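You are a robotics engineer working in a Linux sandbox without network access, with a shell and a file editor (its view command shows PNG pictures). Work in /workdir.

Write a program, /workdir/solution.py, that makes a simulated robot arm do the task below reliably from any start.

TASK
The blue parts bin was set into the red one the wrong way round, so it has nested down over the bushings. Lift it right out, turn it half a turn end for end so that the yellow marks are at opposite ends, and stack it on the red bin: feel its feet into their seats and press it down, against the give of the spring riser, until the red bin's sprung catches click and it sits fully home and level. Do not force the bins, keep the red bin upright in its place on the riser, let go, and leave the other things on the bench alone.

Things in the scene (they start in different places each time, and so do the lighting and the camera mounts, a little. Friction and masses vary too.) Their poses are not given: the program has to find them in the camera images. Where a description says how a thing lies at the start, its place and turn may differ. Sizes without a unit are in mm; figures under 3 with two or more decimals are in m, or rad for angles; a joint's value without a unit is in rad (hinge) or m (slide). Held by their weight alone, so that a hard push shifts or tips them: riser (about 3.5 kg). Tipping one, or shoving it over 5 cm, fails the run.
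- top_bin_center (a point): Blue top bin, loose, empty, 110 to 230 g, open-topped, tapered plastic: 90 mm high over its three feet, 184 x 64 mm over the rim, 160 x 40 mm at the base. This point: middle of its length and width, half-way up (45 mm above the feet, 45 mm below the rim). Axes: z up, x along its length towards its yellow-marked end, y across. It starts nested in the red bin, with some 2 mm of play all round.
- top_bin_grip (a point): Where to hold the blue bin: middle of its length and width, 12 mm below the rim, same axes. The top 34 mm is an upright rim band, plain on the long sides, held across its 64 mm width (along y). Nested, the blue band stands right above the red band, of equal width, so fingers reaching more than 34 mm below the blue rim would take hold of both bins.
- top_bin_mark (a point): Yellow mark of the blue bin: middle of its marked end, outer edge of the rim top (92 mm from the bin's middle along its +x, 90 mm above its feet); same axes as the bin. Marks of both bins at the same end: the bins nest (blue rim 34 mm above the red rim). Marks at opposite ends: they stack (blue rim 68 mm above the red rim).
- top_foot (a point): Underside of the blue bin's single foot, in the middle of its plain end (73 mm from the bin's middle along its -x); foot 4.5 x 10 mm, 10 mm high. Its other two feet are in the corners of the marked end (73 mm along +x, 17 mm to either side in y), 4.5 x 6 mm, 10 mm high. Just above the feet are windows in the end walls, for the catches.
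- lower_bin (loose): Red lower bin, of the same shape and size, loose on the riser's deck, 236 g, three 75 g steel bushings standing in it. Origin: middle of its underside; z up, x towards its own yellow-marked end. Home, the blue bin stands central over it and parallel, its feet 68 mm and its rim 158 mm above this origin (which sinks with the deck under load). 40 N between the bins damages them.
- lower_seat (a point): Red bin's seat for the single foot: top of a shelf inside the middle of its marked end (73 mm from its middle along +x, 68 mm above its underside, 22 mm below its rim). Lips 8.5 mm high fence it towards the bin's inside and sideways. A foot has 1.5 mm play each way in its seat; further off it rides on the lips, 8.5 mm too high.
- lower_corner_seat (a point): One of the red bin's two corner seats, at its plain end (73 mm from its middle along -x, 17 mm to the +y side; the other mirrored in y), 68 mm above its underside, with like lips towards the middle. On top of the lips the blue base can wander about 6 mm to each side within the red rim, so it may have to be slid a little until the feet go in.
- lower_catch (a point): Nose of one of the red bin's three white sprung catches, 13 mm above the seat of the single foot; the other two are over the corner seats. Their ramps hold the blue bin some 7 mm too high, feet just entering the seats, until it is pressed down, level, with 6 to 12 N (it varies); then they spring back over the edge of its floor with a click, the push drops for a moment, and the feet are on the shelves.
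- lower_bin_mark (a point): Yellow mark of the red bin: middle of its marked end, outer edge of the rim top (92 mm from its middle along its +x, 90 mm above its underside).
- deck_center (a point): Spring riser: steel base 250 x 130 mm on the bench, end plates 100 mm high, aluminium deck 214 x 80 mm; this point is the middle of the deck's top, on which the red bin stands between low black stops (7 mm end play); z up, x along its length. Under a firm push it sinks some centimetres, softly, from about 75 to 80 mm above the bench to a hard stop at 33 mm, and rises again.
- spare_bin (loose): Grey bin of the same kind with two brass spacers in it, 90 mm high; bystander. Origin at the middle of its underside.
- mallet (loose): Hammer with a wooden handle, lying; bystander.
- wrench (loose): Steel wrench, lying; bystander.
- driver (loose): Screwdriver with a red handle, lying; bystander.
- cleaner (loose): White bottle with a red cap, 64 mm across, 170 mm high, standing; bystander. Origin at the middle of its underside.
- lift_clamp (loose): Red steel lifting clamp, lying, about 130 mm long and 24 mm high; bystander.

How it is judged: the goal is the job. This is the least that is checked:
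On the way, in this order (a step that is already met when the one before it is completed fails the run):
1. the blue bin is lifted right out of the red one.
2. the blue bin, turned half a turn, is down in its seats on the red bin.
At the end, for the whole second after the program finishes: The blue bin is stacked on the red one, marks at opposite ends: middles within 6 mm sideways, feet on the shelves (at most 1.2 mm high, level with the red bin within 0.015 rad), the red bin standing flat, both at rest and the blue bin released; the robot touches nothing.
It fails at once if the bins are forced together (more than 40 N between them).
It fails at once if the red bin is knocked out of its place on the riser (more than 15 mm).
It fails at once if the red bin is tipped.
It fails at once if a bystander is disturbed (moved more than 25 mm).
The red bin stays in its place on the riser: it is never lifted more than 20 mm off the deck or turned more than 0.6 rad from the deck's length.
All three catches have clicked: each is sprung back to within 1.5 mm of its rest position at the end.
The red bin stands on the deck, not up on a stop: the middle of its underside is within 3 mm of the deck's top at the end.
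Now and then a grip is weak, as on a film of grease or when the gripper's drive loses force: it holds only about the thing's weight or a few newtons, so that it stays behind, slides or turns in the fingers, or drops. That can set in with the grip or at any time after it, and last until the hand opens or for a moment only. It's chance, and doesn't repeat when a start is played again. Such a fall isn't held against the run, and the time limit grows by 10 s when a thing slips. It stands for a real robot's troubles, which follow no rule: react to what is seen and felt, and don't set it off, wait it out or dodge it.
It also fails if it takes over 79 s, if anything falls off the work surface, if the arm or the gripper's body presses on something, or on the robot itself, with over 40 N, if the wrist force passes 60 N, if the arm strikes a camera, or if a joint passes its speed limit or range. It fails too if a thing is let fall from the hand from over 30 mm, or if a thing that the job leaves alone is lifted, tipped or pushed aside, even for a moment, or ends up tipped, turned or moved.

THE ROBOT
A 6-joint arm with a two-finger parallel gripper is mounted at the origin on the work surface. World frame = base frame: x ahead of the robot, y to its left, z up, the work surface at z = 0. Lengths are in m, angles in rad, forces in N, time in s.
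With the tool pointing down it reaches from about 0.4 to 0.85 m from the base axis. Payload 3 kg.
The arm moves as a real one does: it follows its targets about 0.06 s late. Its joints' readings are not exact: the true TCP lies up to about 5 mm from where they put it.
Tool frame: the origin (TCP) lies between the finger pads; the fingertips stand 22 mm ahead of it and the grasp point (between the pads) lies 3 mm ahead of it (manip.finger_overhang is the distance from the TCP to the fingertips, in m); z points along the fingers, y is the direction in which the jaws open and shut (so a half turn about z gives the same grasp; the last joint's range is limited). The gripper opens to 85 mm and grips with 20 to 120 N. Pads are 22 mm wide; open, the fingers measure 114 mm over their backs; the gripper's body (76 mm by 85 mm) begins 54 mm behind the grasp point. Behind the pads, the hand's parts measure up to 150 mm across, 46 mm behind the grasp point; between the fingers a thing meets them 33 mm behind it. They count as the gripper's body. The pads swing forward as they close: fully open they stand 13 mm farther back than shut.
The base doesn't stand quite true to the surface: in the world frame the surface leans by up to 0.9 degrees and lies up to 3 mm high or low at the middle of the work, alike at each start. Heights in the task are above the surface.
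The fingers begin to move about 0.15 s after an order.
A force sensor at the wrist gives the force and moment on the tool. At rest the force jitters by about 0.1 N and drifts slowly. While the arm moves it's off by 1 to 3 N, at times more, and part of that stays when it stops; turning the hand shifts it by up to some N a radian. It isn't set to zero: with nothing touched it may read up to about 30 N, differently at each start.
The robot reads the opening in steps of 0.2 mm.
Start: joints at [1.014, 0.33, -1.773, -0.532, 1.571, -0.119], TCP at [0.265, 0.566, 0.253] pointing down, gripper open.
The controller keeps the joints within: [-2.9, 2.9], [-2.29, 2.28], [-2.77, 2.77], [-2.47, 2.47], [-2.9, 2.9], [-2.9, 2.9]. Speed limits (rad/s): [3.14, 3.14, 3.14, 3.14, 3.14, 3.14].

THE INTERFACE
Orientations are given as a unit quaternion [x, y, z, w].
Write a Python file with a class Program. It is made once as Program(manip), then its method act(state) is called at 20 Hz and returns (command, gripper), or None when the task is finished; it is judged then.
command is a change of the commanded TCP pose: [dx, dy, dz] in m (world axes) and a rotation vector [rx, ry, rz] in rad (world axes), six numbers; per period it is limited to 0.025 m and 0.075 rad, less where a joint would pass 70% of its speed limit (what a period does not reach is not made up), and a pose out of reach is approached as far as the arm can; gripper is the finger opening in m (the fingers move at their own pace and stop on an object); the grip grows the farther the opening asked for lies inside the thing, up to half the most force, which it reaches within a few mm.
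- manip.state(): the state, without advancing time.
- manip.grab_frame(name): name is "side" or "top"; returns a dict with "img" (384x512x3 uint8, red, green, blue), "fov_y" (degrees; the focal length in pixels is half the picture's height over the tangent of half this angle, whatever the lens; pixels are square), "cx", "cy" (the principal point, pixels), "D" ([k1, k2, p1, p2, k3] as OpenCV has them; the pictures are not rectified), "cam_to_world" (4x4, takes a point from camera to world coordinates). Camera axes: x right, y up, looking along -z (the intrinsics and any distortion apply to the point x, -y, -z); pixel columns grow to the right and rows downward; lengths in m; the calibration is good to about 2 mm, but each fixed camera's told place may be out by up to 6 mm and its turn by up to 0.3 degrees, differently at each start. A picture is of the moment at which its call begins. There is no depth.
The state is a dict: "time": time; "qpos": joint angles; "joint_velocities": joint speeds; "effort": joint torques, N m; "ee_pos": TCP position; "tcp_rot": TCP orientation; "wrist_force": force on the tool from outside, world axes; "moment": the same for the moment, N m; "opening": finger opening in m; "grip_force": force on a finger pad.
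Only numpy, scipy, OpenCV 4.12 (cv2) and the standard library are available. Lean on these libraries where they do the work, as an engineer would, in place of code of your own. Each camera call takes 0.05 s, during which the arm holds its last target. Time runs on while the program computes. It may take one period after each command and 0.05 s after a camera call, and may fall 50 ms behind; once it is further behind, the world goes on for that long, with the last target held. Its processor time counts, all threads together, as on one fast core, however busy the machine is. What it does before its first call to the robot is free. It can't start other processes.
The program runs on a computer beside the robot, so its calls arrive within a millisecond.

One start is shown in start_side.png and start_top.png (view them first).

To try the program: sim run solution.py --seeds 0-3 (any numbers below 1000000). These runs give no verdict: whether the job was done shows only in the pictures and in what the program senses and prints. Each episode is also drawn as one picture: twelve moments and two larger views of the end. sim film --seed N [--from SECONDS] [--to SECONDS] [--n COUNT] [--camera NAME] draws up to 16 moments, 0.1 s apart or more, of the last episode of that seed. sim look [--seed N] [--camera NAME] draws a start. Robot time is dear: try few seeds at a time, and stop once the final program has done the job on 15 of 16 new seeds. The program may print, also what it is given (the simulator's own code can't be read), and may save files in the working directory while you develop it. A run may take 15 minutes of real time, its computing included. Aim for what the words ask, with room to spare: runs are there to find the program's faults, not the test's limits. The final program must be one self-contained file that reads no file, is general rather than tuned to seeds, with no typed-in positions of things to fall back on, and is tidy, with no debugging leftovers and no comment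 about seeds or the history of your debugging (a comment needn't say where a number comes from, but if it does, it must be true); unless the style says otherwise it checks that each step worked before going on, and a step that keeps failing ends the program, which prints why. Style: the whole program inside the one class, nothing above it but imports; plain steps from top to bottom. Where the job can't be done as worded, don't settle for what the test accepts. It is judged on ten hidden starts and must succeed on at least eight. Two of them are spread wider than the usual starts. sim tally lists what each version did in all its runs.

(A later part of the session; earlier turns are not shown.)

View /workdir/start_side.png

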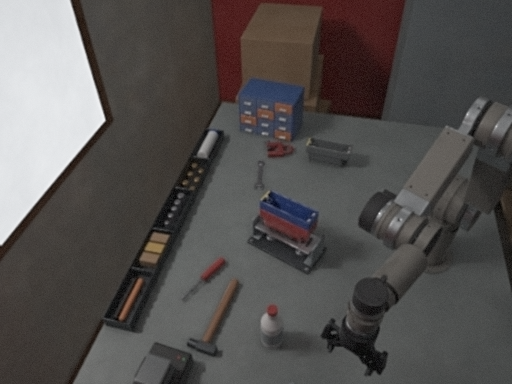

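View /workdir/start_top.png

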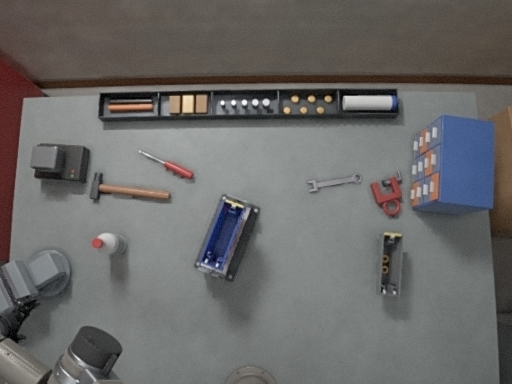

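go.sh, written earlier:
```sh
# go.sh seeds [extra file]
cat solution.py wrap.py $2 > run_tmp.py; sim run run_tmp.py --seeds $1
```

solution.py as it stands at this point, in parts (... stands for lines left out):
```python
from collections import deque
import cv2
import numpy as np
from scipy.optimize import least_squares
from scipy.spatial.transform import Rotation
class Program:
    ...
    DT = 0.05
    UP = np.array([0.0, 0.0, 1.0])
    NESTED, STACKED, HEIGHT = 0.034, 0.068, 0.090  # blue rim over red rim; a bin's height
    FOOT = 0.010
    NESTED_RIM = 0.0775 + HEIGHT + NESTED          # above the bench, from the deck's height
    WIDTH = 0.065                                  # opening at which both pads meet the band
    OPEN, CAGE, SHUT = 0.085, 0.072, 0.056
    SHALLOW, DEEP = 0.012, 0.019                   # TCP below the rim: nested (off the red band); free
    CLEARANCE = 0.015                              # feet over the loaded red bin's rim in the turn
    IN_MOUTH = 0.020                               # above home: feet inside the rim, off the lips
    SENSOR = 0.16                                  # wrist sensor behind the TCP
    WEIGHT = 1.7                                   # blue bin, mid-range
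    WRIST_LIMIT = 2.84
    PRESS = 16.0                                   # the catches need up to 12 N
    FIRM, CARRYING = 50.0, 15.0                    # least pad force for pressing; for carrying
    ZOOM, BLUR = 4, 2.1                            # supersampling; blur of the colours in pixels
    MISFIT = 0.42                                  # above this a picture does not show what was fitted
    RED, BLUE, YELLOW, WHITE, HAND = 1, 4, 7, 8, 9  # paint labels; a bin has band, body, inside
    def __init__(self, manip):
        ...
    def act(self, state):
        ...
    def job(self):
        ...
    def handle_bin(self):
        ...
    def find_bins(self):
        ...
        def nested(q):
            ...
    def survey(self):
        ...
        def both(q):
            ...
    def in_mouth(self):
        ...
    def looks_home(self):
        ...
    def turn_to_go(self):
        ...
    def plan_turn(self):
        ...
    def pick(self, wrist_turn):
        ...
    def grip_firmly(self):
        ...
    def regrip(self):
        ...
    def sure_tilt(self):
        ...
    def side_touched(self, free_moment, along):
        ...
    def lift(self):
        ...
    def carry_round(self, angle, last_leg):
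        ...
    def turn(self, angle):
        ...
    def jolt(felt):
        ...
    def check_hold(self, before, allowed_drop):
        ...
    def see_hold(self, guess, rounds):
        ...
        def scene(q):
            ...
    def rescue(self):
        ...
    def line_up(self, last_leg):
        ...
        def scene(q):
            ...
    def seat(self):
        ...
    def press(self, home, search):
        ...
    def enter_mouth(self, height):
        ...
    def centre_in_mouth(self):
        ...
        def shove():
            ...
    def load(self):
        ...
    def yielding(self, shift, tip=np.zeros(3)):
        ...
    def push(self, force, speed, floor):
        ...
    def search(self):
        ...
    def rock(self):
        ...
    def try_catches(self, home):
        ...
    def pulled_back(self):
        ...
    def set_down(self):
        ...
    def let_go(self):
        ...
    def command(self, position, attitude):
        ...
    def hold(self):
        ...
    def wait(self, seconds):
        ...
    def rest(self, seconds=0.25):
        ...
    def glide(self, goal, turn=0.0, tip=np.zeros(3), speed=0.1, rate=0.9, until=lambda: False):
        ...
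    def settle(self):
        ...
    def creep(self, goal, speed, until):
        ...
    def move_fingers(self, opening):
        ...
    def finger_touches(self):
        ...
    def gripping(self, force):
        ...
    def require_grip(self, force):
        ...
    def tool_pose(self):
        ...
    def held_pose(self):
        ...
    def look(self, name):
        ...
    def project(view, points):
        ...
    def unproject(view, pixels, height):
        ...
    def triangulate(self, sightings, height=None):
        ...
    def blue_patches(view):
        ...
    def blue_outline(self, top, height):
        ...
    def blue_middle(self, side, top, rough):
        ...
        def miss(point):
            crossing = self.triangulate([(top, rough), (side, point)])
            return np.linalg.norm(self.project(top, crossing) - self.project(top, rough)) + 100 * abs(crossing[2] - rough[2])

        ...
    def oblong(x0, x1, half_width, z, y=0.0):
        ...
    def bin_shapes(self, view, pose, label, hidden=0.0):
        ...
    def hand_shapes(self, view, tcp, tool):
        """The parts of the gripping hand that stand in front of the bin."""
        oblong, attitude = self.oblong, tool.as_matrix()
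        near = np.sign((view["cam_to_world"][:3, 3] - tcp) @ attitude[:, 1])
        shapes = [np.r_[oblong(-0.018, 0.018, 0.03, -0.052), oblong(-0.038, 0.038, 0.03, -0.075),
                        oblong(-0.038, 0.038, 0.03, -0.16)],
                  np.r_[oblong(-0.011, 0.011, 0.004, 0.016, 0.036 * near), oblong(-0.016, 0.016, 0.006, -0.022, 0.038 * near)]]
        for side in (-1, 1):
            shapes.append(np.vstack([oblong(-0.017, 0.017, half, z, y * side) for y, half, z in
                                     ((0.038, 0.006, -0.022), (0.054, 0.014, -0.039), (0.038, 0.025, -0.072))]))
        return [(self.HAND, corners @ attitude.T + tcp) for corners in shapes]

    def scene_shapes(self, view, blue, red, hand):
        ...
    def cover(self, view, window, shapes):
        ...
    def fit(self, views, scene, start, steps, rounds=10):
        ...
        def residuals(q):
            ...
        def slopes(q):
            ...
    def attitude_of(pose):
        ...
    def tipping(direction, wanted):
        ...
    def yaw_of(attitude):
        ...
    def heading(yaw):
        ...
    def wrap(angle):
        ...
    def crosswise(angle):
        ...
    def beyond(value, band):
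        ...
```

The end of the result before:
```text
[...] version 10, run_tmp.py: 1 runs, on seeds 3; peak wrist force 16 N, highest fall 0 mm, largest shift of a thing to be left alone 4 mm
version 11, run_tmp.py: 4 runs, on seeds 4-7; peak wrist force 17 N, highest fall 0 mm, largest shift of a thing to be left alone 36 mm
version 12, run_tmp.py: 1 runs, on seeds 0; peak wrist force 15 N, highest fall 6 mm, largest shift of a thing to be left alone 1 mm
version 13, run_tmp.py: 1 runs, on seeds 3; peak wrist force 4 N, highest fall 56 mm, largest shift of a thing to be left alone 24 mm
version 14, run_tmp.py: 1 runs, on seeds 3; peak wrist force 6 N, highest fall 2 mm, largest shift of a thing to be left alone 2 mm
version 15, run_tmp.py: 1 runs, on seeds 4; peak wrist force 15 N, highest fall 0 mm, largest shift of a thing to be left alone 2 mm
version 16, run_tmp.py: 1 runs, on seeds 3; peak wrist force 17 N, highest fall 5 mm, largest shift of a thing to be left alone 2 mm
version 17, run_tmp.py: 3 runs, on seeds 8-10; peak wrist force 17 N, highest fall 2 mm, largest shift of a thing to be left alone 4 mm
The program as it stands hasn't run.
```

```bash
cd /workdir && sed -n 290,485p solution.py
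```

```bash
cd /workdir && sh go.sh 10
```

```text
        """The latest change of moment in rows of [wrist angle, moment], less the drift with the angle."""
        past = felt[:-2] - felt[:-2].mean(axis=0)
        drift = past[:, 0] @ past[:, 1:] / (past[:, 0] @ past[:, 0] + 1e-3)
        change = felt[-1] - felt[-3]
        return np.linalg.norm(change[1:] - drift * change[0])

    def check_hold(self, before, allowed_drop):
        """Returns the bin's sag; it has slipped if that grew by `allowed_drop` since `before`."""
        sag, pitch, misfit = self.see_hold(before, 4)
        slip = max((before[1] - sag[1]) / allowed_drop, -sag[1] / 0.016, abs(pitch) / 0.14, misfit / self.MISFIT)
        if slip > self.leniency:
            raise RuntimeError("the blue bin slipped in the fingers")
        return sag

    def see_hold(self, guess, rounds):
        """How far the bin is pictured right of and above its place in the hand, its pitch, the misfit."""
        view = self.look("side")
        pose, hand = self.held_pose(), self.tool_pose()
        right = view["cam_to_world"][:3, 0]
        side_on = abs(self.heading(pose[3]) @ right) > 0.7  # only then does its pitch show

        def scene(q):
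            blue = pose + np.r_[q[0] * right + q[1] * self.UP, 0, q[2:].sum(), 0]
            return blue, self.red + np.r_[0.003 * self.UP, 0, 0, 0], hand

        steps = [0.001, 0.001, 0.015] if side_on else [0.001, 0.001]
        q, misfit = self.fit([view], scene, np.r_[guess, 0][:len(steps)], steps, rounds)
        return q[:2], q[2:].sum(), misfit

    def rescue(self):
        """Let go askew on the red rim the bin would topple, so it is carried to lie crosswise."""
        turned = self.wrap(self.held_pose()[3] - self.red[3])
        if abs(turned) < 0.05 or self.crosswise(turned):
            return
        yield from self.regrip()
        self.aloft = True
        rise = self.red[2] + self.HEIGHT + self.CLEARANCE + 0.010 - self.held_pose()[2]
        yield from self.glide(self.target + rise * self.UP, speed=0.04)
        turns = [self.wrap(side * np.pi / 2 - turned) for side in (-1, 1)]
        turn = min((t for t in turns if abs(self.state["qpos"][5] - t) < self.WRIST_LIMIT), key=abs, default=0.0)
        yield from self.glide(self.target, turn, until=lambda: not self.finger_touches())

    def line_up(self, last_leg):
        """Centres the turned bin over the red one; an off-centre grasp has swung it aside."""
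        yield from self.wait(0.2)
        view = self.look("side")
        pose, (tcp, tool) = self.held_pose(), self.tool_pose()
        along = self.heading(self.red[3])
        other = self.UP if last_leg else np.cross(self.UP, along)

        def scene(q):
            blue = pose + np.r_[q[0] * along + q[1] * other, 0, 0, 0]
            red = self.red + np.r_[q[2] * along + q[3] * self.UP, 0, 0, 0]
            return blue, red, (tcp + q[4] * along, tool)

        q, misfit = self.fit([view], scene, [0, 0, 0, 0.005, 0], [0.001] * 5)
        blue, red, _ = scene(q)
        if misfit > self.MISFIT or blue[2] < pose[2] - 0.010 * self.leniency:
            raise RuntimeError("the blue bin slipped in the fingers")
        self.red[:2] = red[:2]
        self.in_hand[0] = tool.inv().apply(blue[:3] - tcp)
        yield from self.glide(self.target + np.r_[red[:2] - blue[:2], 0], speed=0.025)

    def seat(self):
        """Feels the feet into their seats and presses until the catches hold."""
        search = not self.aloft and not self.looks_home()
        for _ in range(4):
            home = self.target[2] + self.red[2] + self.STACKED - self.held_pose()[2]
            try:
                if self.aloft:
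                    yield from self.enter_mouth(home + self.IN_MOUTH)
                    yield from self.centre_in_mouth()
                yield from self.press(home, search)
                level = abs(self.held_pose()[4]) < 0.04
                if (yield from self.try_catches(home)) and (level or search):
                    return
            except RuntimeError as trouble:
                print("Trouble:", trouble)
                yield from self.regrip()
                continue
            print("Trouble: the catches have not all clicked")
            search = True
            if self.aloft:  # pressing has levelled the bin, however it hung before
                self.in_hand[1] = self.attitude.inv() * self.attitude_of(self.held_pose() * [1, 1, 1, 1, 0, 1])
                yield from self.creep(self.target + 0.016 * self.UP, 0.02, self.pulled_back)
                yield from self.line_up(True)
        raise RuntimeError("the feet do not find their seats")

    def press(self, home, search):
        """Presses the bin down against the riser, slowly at the last because of its hard stop."""
        yield from self.push(3.5, 0.016, home - 0.020)
        self.aloft = False
        if search:
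            yield from self.search()
        yield from self.push(self.PRESS - 3, 0.016, home - 0.055)
        yield from self.push(self.PRESS, 0.008, home - 0.060)
        yield from self.rock()

    def enter_mouth(self, height):
        """Lowers the feet just inside the red rim, trying to either side if they land on it."""
        above = self.target
        for aside in (0, 0.005, -0.005):
            yield from self.glide(above + aside * np.cross(self.UP, self.heading(self.red[3])), speed=0.03)
            yield from self.settle()
            self.zero = yield from self.rest()
            yield from self.glide(np.r_[self.target[:2], height], speed=0.025)
            force, _ = yield from self.rest()
            self.require_grip(self.CARRYING)
            if force[2] - self.zero[0][2] < 1.5:
                return
            yield from self.glide(np.r_[self.target[:2], above[2]], speed=0.03)
        raise RuntimeError("the feet land on the red rim")

    def centre_in_mouth(self):
        """Feels for the red bin's two side walls with the corner feet, and goes midway.

        If the two touches are not the mouth's width apart, it stays where the cameras put it.
        """
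        along = self.heading(self.red[3])
        across = np.cross(self.UP, along)
        to_feet = [0, 0, self.HEIGHT - self.depth]

        def shove():
            self.require_grip(self.CARRYING)
            return (self.state["moment"] - self.zero[1]) @ along

        start, side, walls, miss = self.target, np.copysign(1, shove()), [], 0.0
        for _ in range(4):
            if not (yield from self.creep(start + side * 0.016 * across, 0.011, lambda: side * shove() < -0.06)):
                break
            feet = self.state["ee_pos"] + Rotation.from_quat(self.state["tcp_rot"]).apply(to_feet)
            walls.append((feet - start - self.attitude.apply(to_feet)) @ across)
            if len(walls) > 1 and 0.012 < abs(walls[-1] - walls[-2]) < 0.020:
                miss = np.mean(walls[-2:])
                break
            side = -side
        yield from self.glide(start + miss * across, speed=0.02)
        yield from self.settle()

    def load(self):
        """The contact force on the held bin, and its moment about the middle of the feet."""
        force = self.state["wrist_force"] - self.zero[0]
        lever = self.attitude.apply([0, 0, self.SENSOR + self.HEIGHT - self.depth])
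        return force, self.state["moment"] - self.zero[1] - np.cross(lever, force)

    def yielding(self, shift, tip=np.zeros(3)):
        """A command that moves and tips the bin about its feet, giving way sideways and in pitch."""
        self.require_grip(self.FIRM)
        force, moment = self.load()
        across = np.cross(self.UP, self.heading(self.red[3]))
        shift = shift + np.r_[np.clip(4e-5 * self.beyond(force[:2], 1.0), -1.5e-4, 1.5e-4), 0]
        tip = Rotation.from_rotvec(tip + across * np.clip(0.003 * self.beyond(moment @ across, 0.12), -0.001, 0.001))
        lever = self.attitude.apply([0, 0, self.HEIGHT - self.depth])
        return self.command(self.target + shift + lever - tip.apply(lever), tip * self.attitude)

    def push(self, force, speed, floor):
        """Goes down until the bin is pushed back with this force, which must be above `floor`."""
        while self.load()[0][2] < force:
            if self.target[2] < floor:
                raise RuntimeError("the blue bin slides in the fingers")
            yield self.yielding(-speed * self.DT * self.UP)

    def search(self):
        """Slides the single foot along a spiral, lightly loaded, pivoting on the corner feet.

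        Sliding the whole bin sideways would only rock the red one along with it.
        """
        along = self.heading(self.red[3])
        across = np.cross(self.UP, along)
        angle = np.linspace(0, 6 * np.pi, 80)
        radius = np.interp(angle, [0, 4 * np.pi, 5 * np.pi, 6 * np.pi], [0, 1, 1, 0])
        path = np.c_[0.004 * radius * np.cos(angle), 0.006 * radius * np.sin(angle)]
        for ahead, aside in np.diff(path, axis=0):
            self.require_grip(self.FIRM)
            rise = np.clip(1e-4 * (self.load()[0][2] - 3.5), -3e-4, 3e-4)
            yield self.command(self.target + ahead * along + aside / 2 * across + rise * self.UP,
                               Rotation.from_rotvec(aside / 0.146 * self.UP) * self.attitude)

    def rock(self):
        """Rocks the loaded bin sideways, so that each corner foot goes right down on its shelf."""
        roll = 0.015 * np.sin(np.linspace(0, 2 * np.pi, 25))
        for tip in np.diff(roll):
            relief = 2e-4 * (self.load()[0][2] > self.PRESS + 3)
            yield self.yielding(relief * self.UP, tip * self.heading(self.red[3]))

    def try_catches(self, home):
        """Unloads the bin and pulls a little: latched, it takes part of the red bin's weight."""
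        yield from self.glide(np.r_[self.target[:2], home + 0.003], speed=0.028, until=self.pulled_back)
        while True:
            stopped = yield from self.creep(np.r_[self.target[:2], home + 0.015], 0.012, self.pulled_back)
            force, _ = yield from self.rest()
            self.require_grip(self.FIRM)
            self.aloft = force[2] - self.zero[0][2] > -1.2
            if not (stopped and self.aloft):
                return not self.aloft
```

```text
seed 10: ran (51.52 s, 1.22 s of it while the program computed)
  peaks (forces smoothed over 0.04 s; joint_speed as a share of its limit): {'wrist_N': 15.2, 'joint_speed': 0.41}
  printed:
      fit find_bins [503.4 138.3 312.5] 0.11
      picked: offset [ 1.6 -4.9  0. ] q6 -0.21 open 63.0
      hold 0/-3/11/18 1/-0/45/18 0/-1/66/20 1/-1/82/21 3/-2/35/17 3/-2/21 3/-0/21 -1/1/22 -3/1/24
      fit line_up [ 2.7 -0.7 -1.8  0.6  3.3] 0.23
      times pick 0.0 lift 7.0 turn 8.8 line_up 11.4 set_down 12.0 let_go 13.5
      fit survey [ 503.1  133.6  247.1 5015.    32.8  -14.     2.1    0. ] 0.20
      survey: along 0.8 across 3.7 dz 80.0 (vs rest 80.0) togo -1.561 pitch 0.033 roll -0.014
      picked: offset [-1.3 -5.8  0. ] q6 -1.77 open 63.2
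      hold -0/1/22 1/-1/23 -0/-1/26 -2/-8/24 -3/-6/22 -3/-4/-58/21 -2/-4/-30/19 -1/-4/-32/18 -0/-4/-3/18
      fit line_up [ 0.6 -3.2  1.2  3.6  7.2] 0.17
      wall True -0.4
      wall True 8.2
      wall True -7.6
      pull F [-0.2 -0.6 -1.8] Mc(cNm) [ 5.9 -9.  -0.5] tilt(mrad) [-3.4 -1.6] moved [  0.4  -0.2 -26.8]
      times pick 16.7 lift 27.6 turn 28.4 line_up 31.0 seat 31.5 centre_in_mouth 33.6 rock 42.3 try_catches 43.5 set_down 45.6 let_go 46.3
      fit survey [ 505.3  131.   231.9 3456.6   -3.5  -21.9    0.2   -1.9] 0.14
      survey: along 0.9 across 0.6 dz 66.5 (vs rest 66.5) togo -0.003 pitch -0.003 roll -0.022
    Done: the blue bin is stacked and latched.
seed 10 drawn, picture: /workdir/pics/film_24_10.png
1 run
```

```bash
cd /workdir && (cat slip.py; echo "LOOSE=.0645;HIDE=True;TRIG=lambda s:s.tag=='turn' and turned(s)>2.75") > x.py; sh go.sh 3 x.py
```

```text
seed 3: ran (55.36 s, 1.06 s of it while the program computed)
  peaks (forces smoothed over 0.04 s; joint_speed as a share of its limit): {'wrist_N': 16.21, 'joint_speed': 0.44}
  printed:
      fit find_bins [578.1 -25.6 429.7] 0.07
      picked: offset [-0.7  1.6  0. ] q6 -0.60 open 63.0
      >>> emulated slip at 14.0 turn
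    Trouble: the blue bin struck something in the turn
      times pick 0.0 lift 8.3 turn 10.1 rescue 14.4 regrip 14.4 set_down 14.4 set_down 19.9 let_go 22.1
      hold -1/-3/-61/21 -0/-0/-61/20 -0/-1/-51/19 -0/-0/-16/16 -1/-2/-3/14 -3/0/54/14 -3/0/80/18 3/-3/19 4/-2/21 2/0/21 -5/1/24 -8/-3/24 -11/-1/-55/19 -11/-0/-19/16 -14/-14/-145/16
      fit survey [ 580.4  -21.8  252.  5177.4   30.9   11.2    1.8   -0.1] 0.18
      survey: along 3.4 across 2.0 dz 80.0 (vs rest 80.0) togo -1.606 pitch 0.031 roll 0.011
      picked: offset [-2.8  0.5  0. ] q6 0.94 open 63.2
      hold 3/-5/21 3/1/21 4/4/22 3/7/22 -1/4/26 -5/3/-77/24 -6/3/-32/18 -3/3/18/18 -0/2/55/19
      fit line_up [ 1.3  2.9  0.4  3.2 -4.7] 0.19
      wall True -0.0
      wall True 8.4
      wall True -7.6
      pull F [-0.6  0.3 -2. ] Mc(cNm) [ -4.6 -21.4   0.7] tilt(mrad) [-6.9 -3. ] moved [ -1.1   1.  -29.1]
      times pick 25.3 lift 33.1 turn 33.9 line_up 36.6 seat 37.0 centre_in_mouth 38.4 rock 46.0 try_catches 47.2 set_down 49.3 let_go 50.0
      fit survey [ 574.7  -25.   235.1 3569.7   15.2   63.    -1.7   -2.2] 0.13
      survey: along -3.5 across 1.5 dz 67.5 (vs rest 67.5) togo 0.002 pitch 0.015 roll 0.063
    Done: the blue bin is stacked and latched.
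seed 3 drawn, picture: /workdir/pics/film_25_3.png
1 run
```

```bash
cd /workdir && awk 'length>120{print FILENAME": "FNR": "length}' solution.py; python3 -m pyflakes solution.py 2>&1 | head; python3 - <<'E'
import re
s=open('solution.py').read()
for n in set(re.findall(r'def (\w+)',s))|set(re.findall(r'\b([A-Z_]{3,})\b',s)):
    if len(re.findall(r'\b'+n+r'\b',s))<2: print('unused',n)
E
```

```text
solution.py: 648: 125
solution.py: 678: 127
unused __init__
unused CC_STAT_AREA
unused INTER_AREA
unused act
```

```bash
cd /workdir && python3 - <<'E'
s=open('solution.py').read()
s=s.replace("""            return np.linalg.norm(self.project(top, crossing) - self.project(top, rough)) + 100 * abs(crossing[2] - rough[2])
""","""            pixels = np.linalg.norm(self.project(top, crossing) - self.project(top, rough))
            return pixels + 100 * abs(crossing[2] - rough[2])
""")
s=s.replace("""                  np.r_[oblong(-0.011, 0.011, 0.004, 0.016, 0.036 * near), oblong(-0.016, 0.016, 0.006, -0.022, 0.038 * near)]]
""","""                  np.r_[oblong(-0.011, 0.011, 0.004, 0.016, 0.036 * near),
                        oblong(-0.016, 0.016, 0.006, -0.022, 0.038 * near)]]
""")
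open('solution.py','w').write(s)
E
awk 'length>120{print FNR": "length}' solution.py; sh go.sh 100-103
```

```text
seed 100: ran (32.27 s, 0.72 s of it while the program computed)
  peaks (forces smoothed over 0.04 s; joint_speed as a share of its limit): {'wrist_N': 15.5, 'joint_speed': 0.41}
  printed:
      fit find_bins [ 550.7   64.8 5891.6] 0.10
      picked: offset [-0.1 -0.2  0. ] q6 0.37 open 63.0
      hold 1/-2/31/17 2/-1/11/18 2/-0/1/19 1/1/-11/20 0/1/-13/19 -1/1/-35/16 -0/3/-48/15 -2/2/-49/17 -3/4/18 -7/6/21 -9/3/24 -5/4/22 -5/5/23 -5/4/22 -5/2/-17/20 -4/1/-19/18
      fit line_up [ 4.1  1.3 -1.3  5.9  9.6] 0.15
      wall True 1.5
      wall True 1.8
      wall True 1.0
      wall True -6.2
      pull F [-0.   0.6 -2. ] Mc(cNm) [-13.   -7.4   2. ] tilt(mrad) [-2.9  1.2] moved [  1.   -1.1 -30. ]
      times pick 0.0 lift 7.1 turn 8.9 line_up 13.8 seat 14.4 centre_in_mouth 16.1 rock 22.9 try_catches 24.1 set_down 26.3 let_go 27.0
      fit survey [ 550.2   55.3  234.3 2738.8   -8.9  -51.4    1.    -0.3] 0.15
      survey: along 1.7 across -2.1 dz 68.7 (vs rest 68.7) togo 0.007 pitch -0.009 roll -0.051
    Done: the blue bin is stacked and latched.
seed 101: ran (48.28 s, 1.08 s of it while the program computed)
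  peaks (forces smoothed over 0.04 s; joint_speed as a share of its limit): {'wrist_N': 17.28, 'joint_speed': 0.41}
  printed:
      fit find_bins [590.8  73.   75.4] 0.10
      picked: offset [ 0.2 -2.   0. ] q6 -0.07 open 63.0
      hold 0/-2/-5/13 -0/0/17/14 -0/-0/31/13 -0/-1/63/15 2/-4/16 2/-4/15 -0/-0/14 -2/-3/15 -4/-4/16
      fit line_up [ 4.   4.1 -1.2  1.8  5.2] 0.15
      times pick 0.0 lift 7.0 turn 8.8 line_up 11.4 set_down 12.1 let_go 13.6
      fit survey [ 587.9   76.9  247.5 4788.9   29.    20.    -0.1   -1.1] 0.16
      survey: along -1.1 across -0.4 dz 80.0 (vs rest 80.0) togo -1.570 pitch 0.029 roll 0.020
      picked: offset [-1.5 -2.1  0. ] q6 -1.64 open 63.2
      hold -2/-1/15 -2/-1/15 -2/-1/16 -1/-2/17 -4/-2/-71/16 -3/0/-66/15 -3/2/-39/13 -2/2/-16/13 -1/2/-0/14
      fit line_up [1.5 1.5 0.5 2.7 2.6] 0.14
      wall True 7.0
      wall True -8.4
      pull F [-0.7 -0.2 -2. ] Mc(cNm) [ 12.  -16.3  -0.6] tilt(mrad) [-2.4 -0.2] moved [ -0.9  -1.4 -30.2]
      times pick 17.0 lift 26.7 turn 27.4 line_up 29.9 seat 30.4 centre_in_mouth 31.9 rock 38.8 try_catches 40.0 set_down 42.1 let_go 42.9
      fit survey [ 586.7   76.1  236.1 3228.5   -1.9  -69.2    0.    -1.3] 0.17
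      survey: along -2.9 across -1.2 dz 67.4 (vs rest 67.4) togo -0.010 pitch -0.002 roll -0.069
    Done: the blue bin is stacked and latched.
seed 102: ran (48.86 s, 1.41 s of it while the program computed)
  peaks (forces smoothed over 0.04 s; joint_speed as a share of its limit): {'wrist_N': 16.1, 'joint_speed': 0.41}
  printed:
      fit find_bins [ 566.8   40.3 6097. ] 0.14
      picked: offset [-0.9 -4.8  0. ] q6 0.13 open 62.8
      hold -0/-3/-19/16 -1/1/1/17 -2/-0/32/19 -1/-1/19 1/-4/16 1/-7/20 -1/-3/23 -5/0/21 -6/-0/21
      fit line_up [ 6.4  1.8  1.2  3.4 -1.8] 0.20
      times pick 0.0 lift 7.0 turn 8.8 line_up 11.4 set_down 12.0 let_go 13.5
      fit survey [ 567.4   51.   249.8 4539.    41.1    4.4   -1.8    1.6] 0.20
      survey: along -2.1 across 0.4 dz 80.0 (vs rest 80.0) togo -1.579 pitch 0.041 roll 0.004
      picked: offset [-3.9 -4.3  0. ] q6 -1.45 open 63.2
      hold -3/0/21 -3/-2/21 -1/-5/18 -4/-6/-54/20 -6/-3/-61/19 -5/-2/-49/16 -3/-1/-17/17 -3/1/-6/17 -3/-0/12/17
      fit line_up [ 3.4 -1.4 -0.3  6.   1.7] 0.16
      wall True 7.7
      wall True -7.5
      pull F [-0.5  0.3 -2.2] Mc(cNm) [ -8.1 -14.1  -0.4] tilt(mrad) [-2.8  0. ] moved [  0.   -0.3 -27.4]
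      times pick 16.8 lift 26.7 turn 27.5 line_up 30.0 seat 30.6 centre_in_mouth 32.1 rock 39.3 try_catches 40.5 set_down 42.7 let_go 43.4
      fit survey [ 565.8   44.5  239.1 2960.1    1.4 -246.7    2.1    0.2] 0.16
      survey: along -2.2 across -6.2 dz 69.0 (vs rest 69.0) togo -0.001 pitch 0.001 roll -0.247
    Done: the blue bin is stacked and latched.
seed 103: ran (37.58 s, 0.58 s of it while the program computed)
  peaks (forces smoothed over 0.04 s; joint_speed as a share of its limit): {'wrist_N': 16.95, 'joint_speed': 0.41}
  printed:
      fit find_bins [ 502.9 -150.4  325.6] 0.20
      rim landing z 196.2 (vision 201.7)
      picked: offset [ 2.9 -8.7  0. ] q6 -0.77 open 62.8
      hold -1/-3/4/20 -1/-0/16/19 -1/-0/27/20 -0/-3/9/21 -1/-3/38/20 1/-4/7/22 0/-4/27 3/-9/24 -0/-6/23 -2/-6/22 -7/-6/24 -10/-4/-76/19 -13/-5/-75/19 -12/-3/-52/16 -13/-2/-39/16 -14/-2/-40/16
      fit line_up [12.9 -0.7  0.2  1.4  1.9] 0.18
      wall True -9.1
      wall True 6.6
      pull F [-0.7 -0.1 -0.5] Mc(cNm) [ -6.9 -19.6  -1. ] tilt(mrad) [-0.3 -0.1] moved [  1.5   1.3 -44.8]
      pull F [-0.3  0.2 -2.1] Mc(cNm) [-11.9 -10.3  -3.6] tilt(mrad) [-0.3 -0.1] moved [  1.5   1.3 -40. ]
      times pick 0.0 lift 10.8 turn 12.6 line_up 17.5 seat 18.4 centre_in_mouth 19.7 rock 28.1 try_catches 29.3 set_down 31.6 let_go 32.3
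      fit survey [ 503.6 -147.2  235.8 3471.6   36.3  -55.2    0.7   -4.4] 0.19
      survey: along -0.5 across 2.3 dz 68.1 (vs rest 68.1) togo -0.005 pitch 0.036 roll -0.055
    Done: the blue bin is stacked and latched.
seed 100 drawn, picture: /workdir/pics/film_29_100.png
seed 101 drawn, picture: /workdir/pics/film_29_101.png
seed 102 drawn, picture: /workdir/pics/film_29_102.png
seed 103 drawn, picture: /workdir/pics/film_29_103.png
4 run
```

View /workdir/pics/film_29_102.png

View /workdir/pics/film_29_103.png

```bash
cd /workdir && cat resid.py dump.py zf.py; ls -t e_*.pkl | head -5
```

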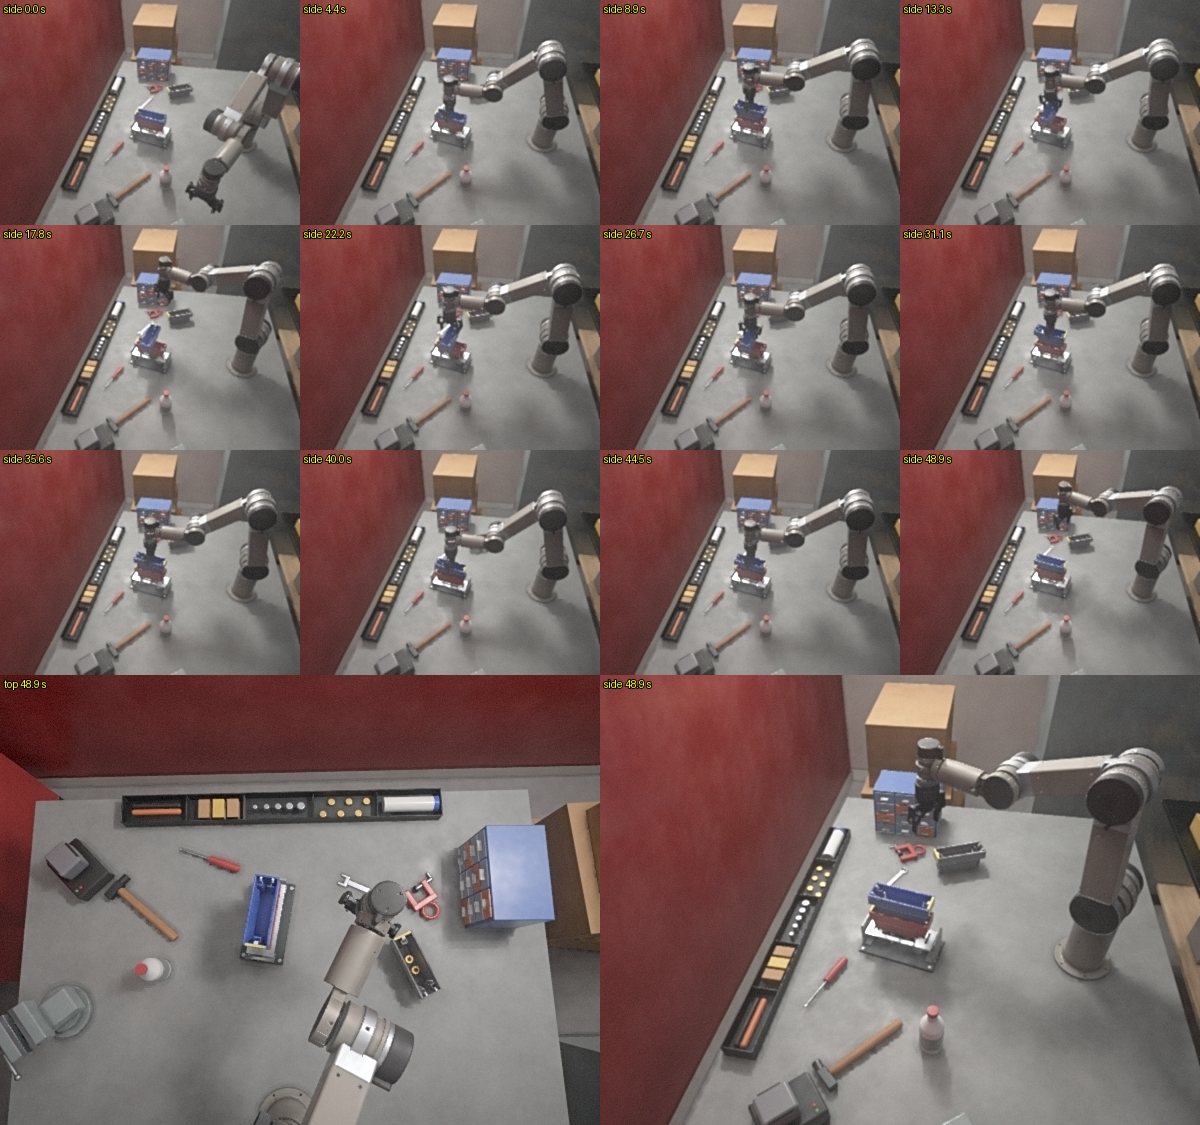

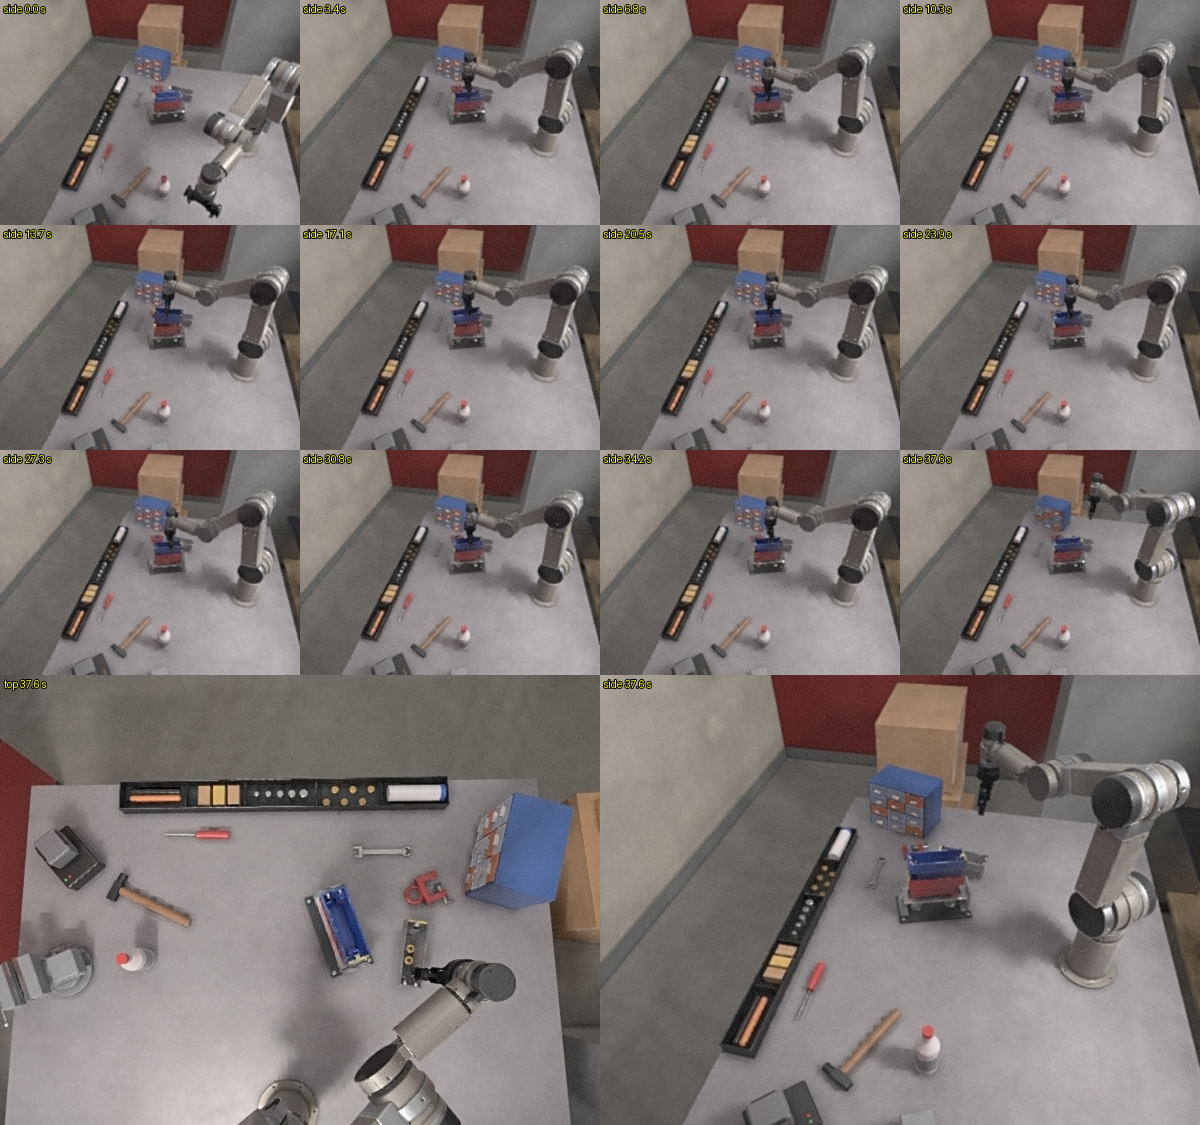

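```text
import pickle,glob,sys,cv2,numpy as np
from solution import Program
P=Program(None)
fn=sys.argv[1] if sys.argv[1]!='-' else sorted(glob.glob('e_*.pkl'))[-1]
log,fr,fits=pickle.load(open(fn,'rb'))
T=[]
sel=[f for f in fits if f[0]!='<genexpr>']
for i in eval(sys.argv[2]):
    who,q,m,sc,k=sel[i]
    v=fr[k-1][1]['side'];im=v['img'].astype(np.float32);C=im[...,[2,0]]-im[...,1:2]
    c=P.project(v,sc[0][:3]-[0,0,.05])[0].astype(int);w=np.r_[c-45,c+45]
    sh=P.scene_shapes(v,*sc)
    B=P.cover(v,w,sh).reshape(-1,10);Y=C[w[1]:w[3],w[0]:w[2]].reshape(-1,2)
    R=(B@np.linalg.lstsq(B,Y,rcond=1e-4)[0]-Y).reshape(90,90,2)
    big=cv2.convertScaleAbs(cv2.resize(v['img'][w[1]:w[3],w[0]:w[2],::-1],None,fx=5,fy=5,interpolation=cv2.INTER_CUBIC),alpha=1.5);o=big.copy()
    for tag,p in sh:
        cv2.polylines(o,[cv2.convexHull(((P.project(v,p)-w[:2]+.5)*5).astype(np.int32))],True,(0,255,0) if tag==9 else (255,255,255),1)
    g=lambda a:cv2.resize(np.dstack([np.clip(a*4+128,0,255).astype(np.uint8)]*3),None,fx=5,fy=5,interpolation=0)
    T.append(np.hstack([big,o,g(R[...,0]),g(R[...,1])]))
cv2.imwrite('c.png',np.vstack(T))
import pickle,glob,numpy as np,sys
from scipy.spatial.transform import Rotation as Rot
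np.set_printoptions(precision=2,suppress=True,linewidth=190,floatmode='fixed',sign=' ')
fn=sys.argv[1] if sys.argv[1]!='-' else sorted(glob.glob('e_*.pkl'))[-1]
log=pickle.load(open(fn,'rb'))[0]
L=[l for l in log if float(sys.argv[2])<=l['time']<=float(sys.argv[3])];l0=L[0]
R=Rot.from_quat(l0['tcp_rot']).as_matrix();u=R[:,0]*np.sign(R[0,0]);u[2]=0;B=np.c_[u,np.cross([0,0,1],u),[0,0,1]]
o=l0['cp']*[1,1,0]
for l in L[::int(sys.argv[4])]:
    F=(l['wrist_force']-l0['wrist_force']);M=l['moment']-l0['moment']
    print('%.2f'%l['time'],l['tag'],(l['cp']-o)@B*1000,(l['ee_pos']-o)@B*1000,F@B,M@B,(Rot.from_quat(l['tcp_rot']).apply([0,0,-1])@B*1000)[:2].round(),'%.1f %.2f'%(l['opening']*1000,l['grip_force']))
import cv2,glob,os,numpy as np,sys
f=max(glob.glob('pics/part*'),key=os.path.getmtime);im=cv2.imread(f)
h,w=im.shape[0]//4,im.shape[1]//4
T=[cv2.resize(im[r*h+int(h*.33):r*h+int(h*.7),c*w+int(w*.4):c*w+int(w*.68)],(400,400),interpolation=cv2.INTER_CUBIC) for r in range(4) for c in range(4)]
cv2.imwrite('c.png',np.vstack([np.hstack(T[i:i+4]) for i in range(0,16,4)]))
e_1799216405194.pkl
e_1799216405095.pkl
e_1799216402717.pkl
e_1799216388471.pkl
e_1799216313297.pkl
```

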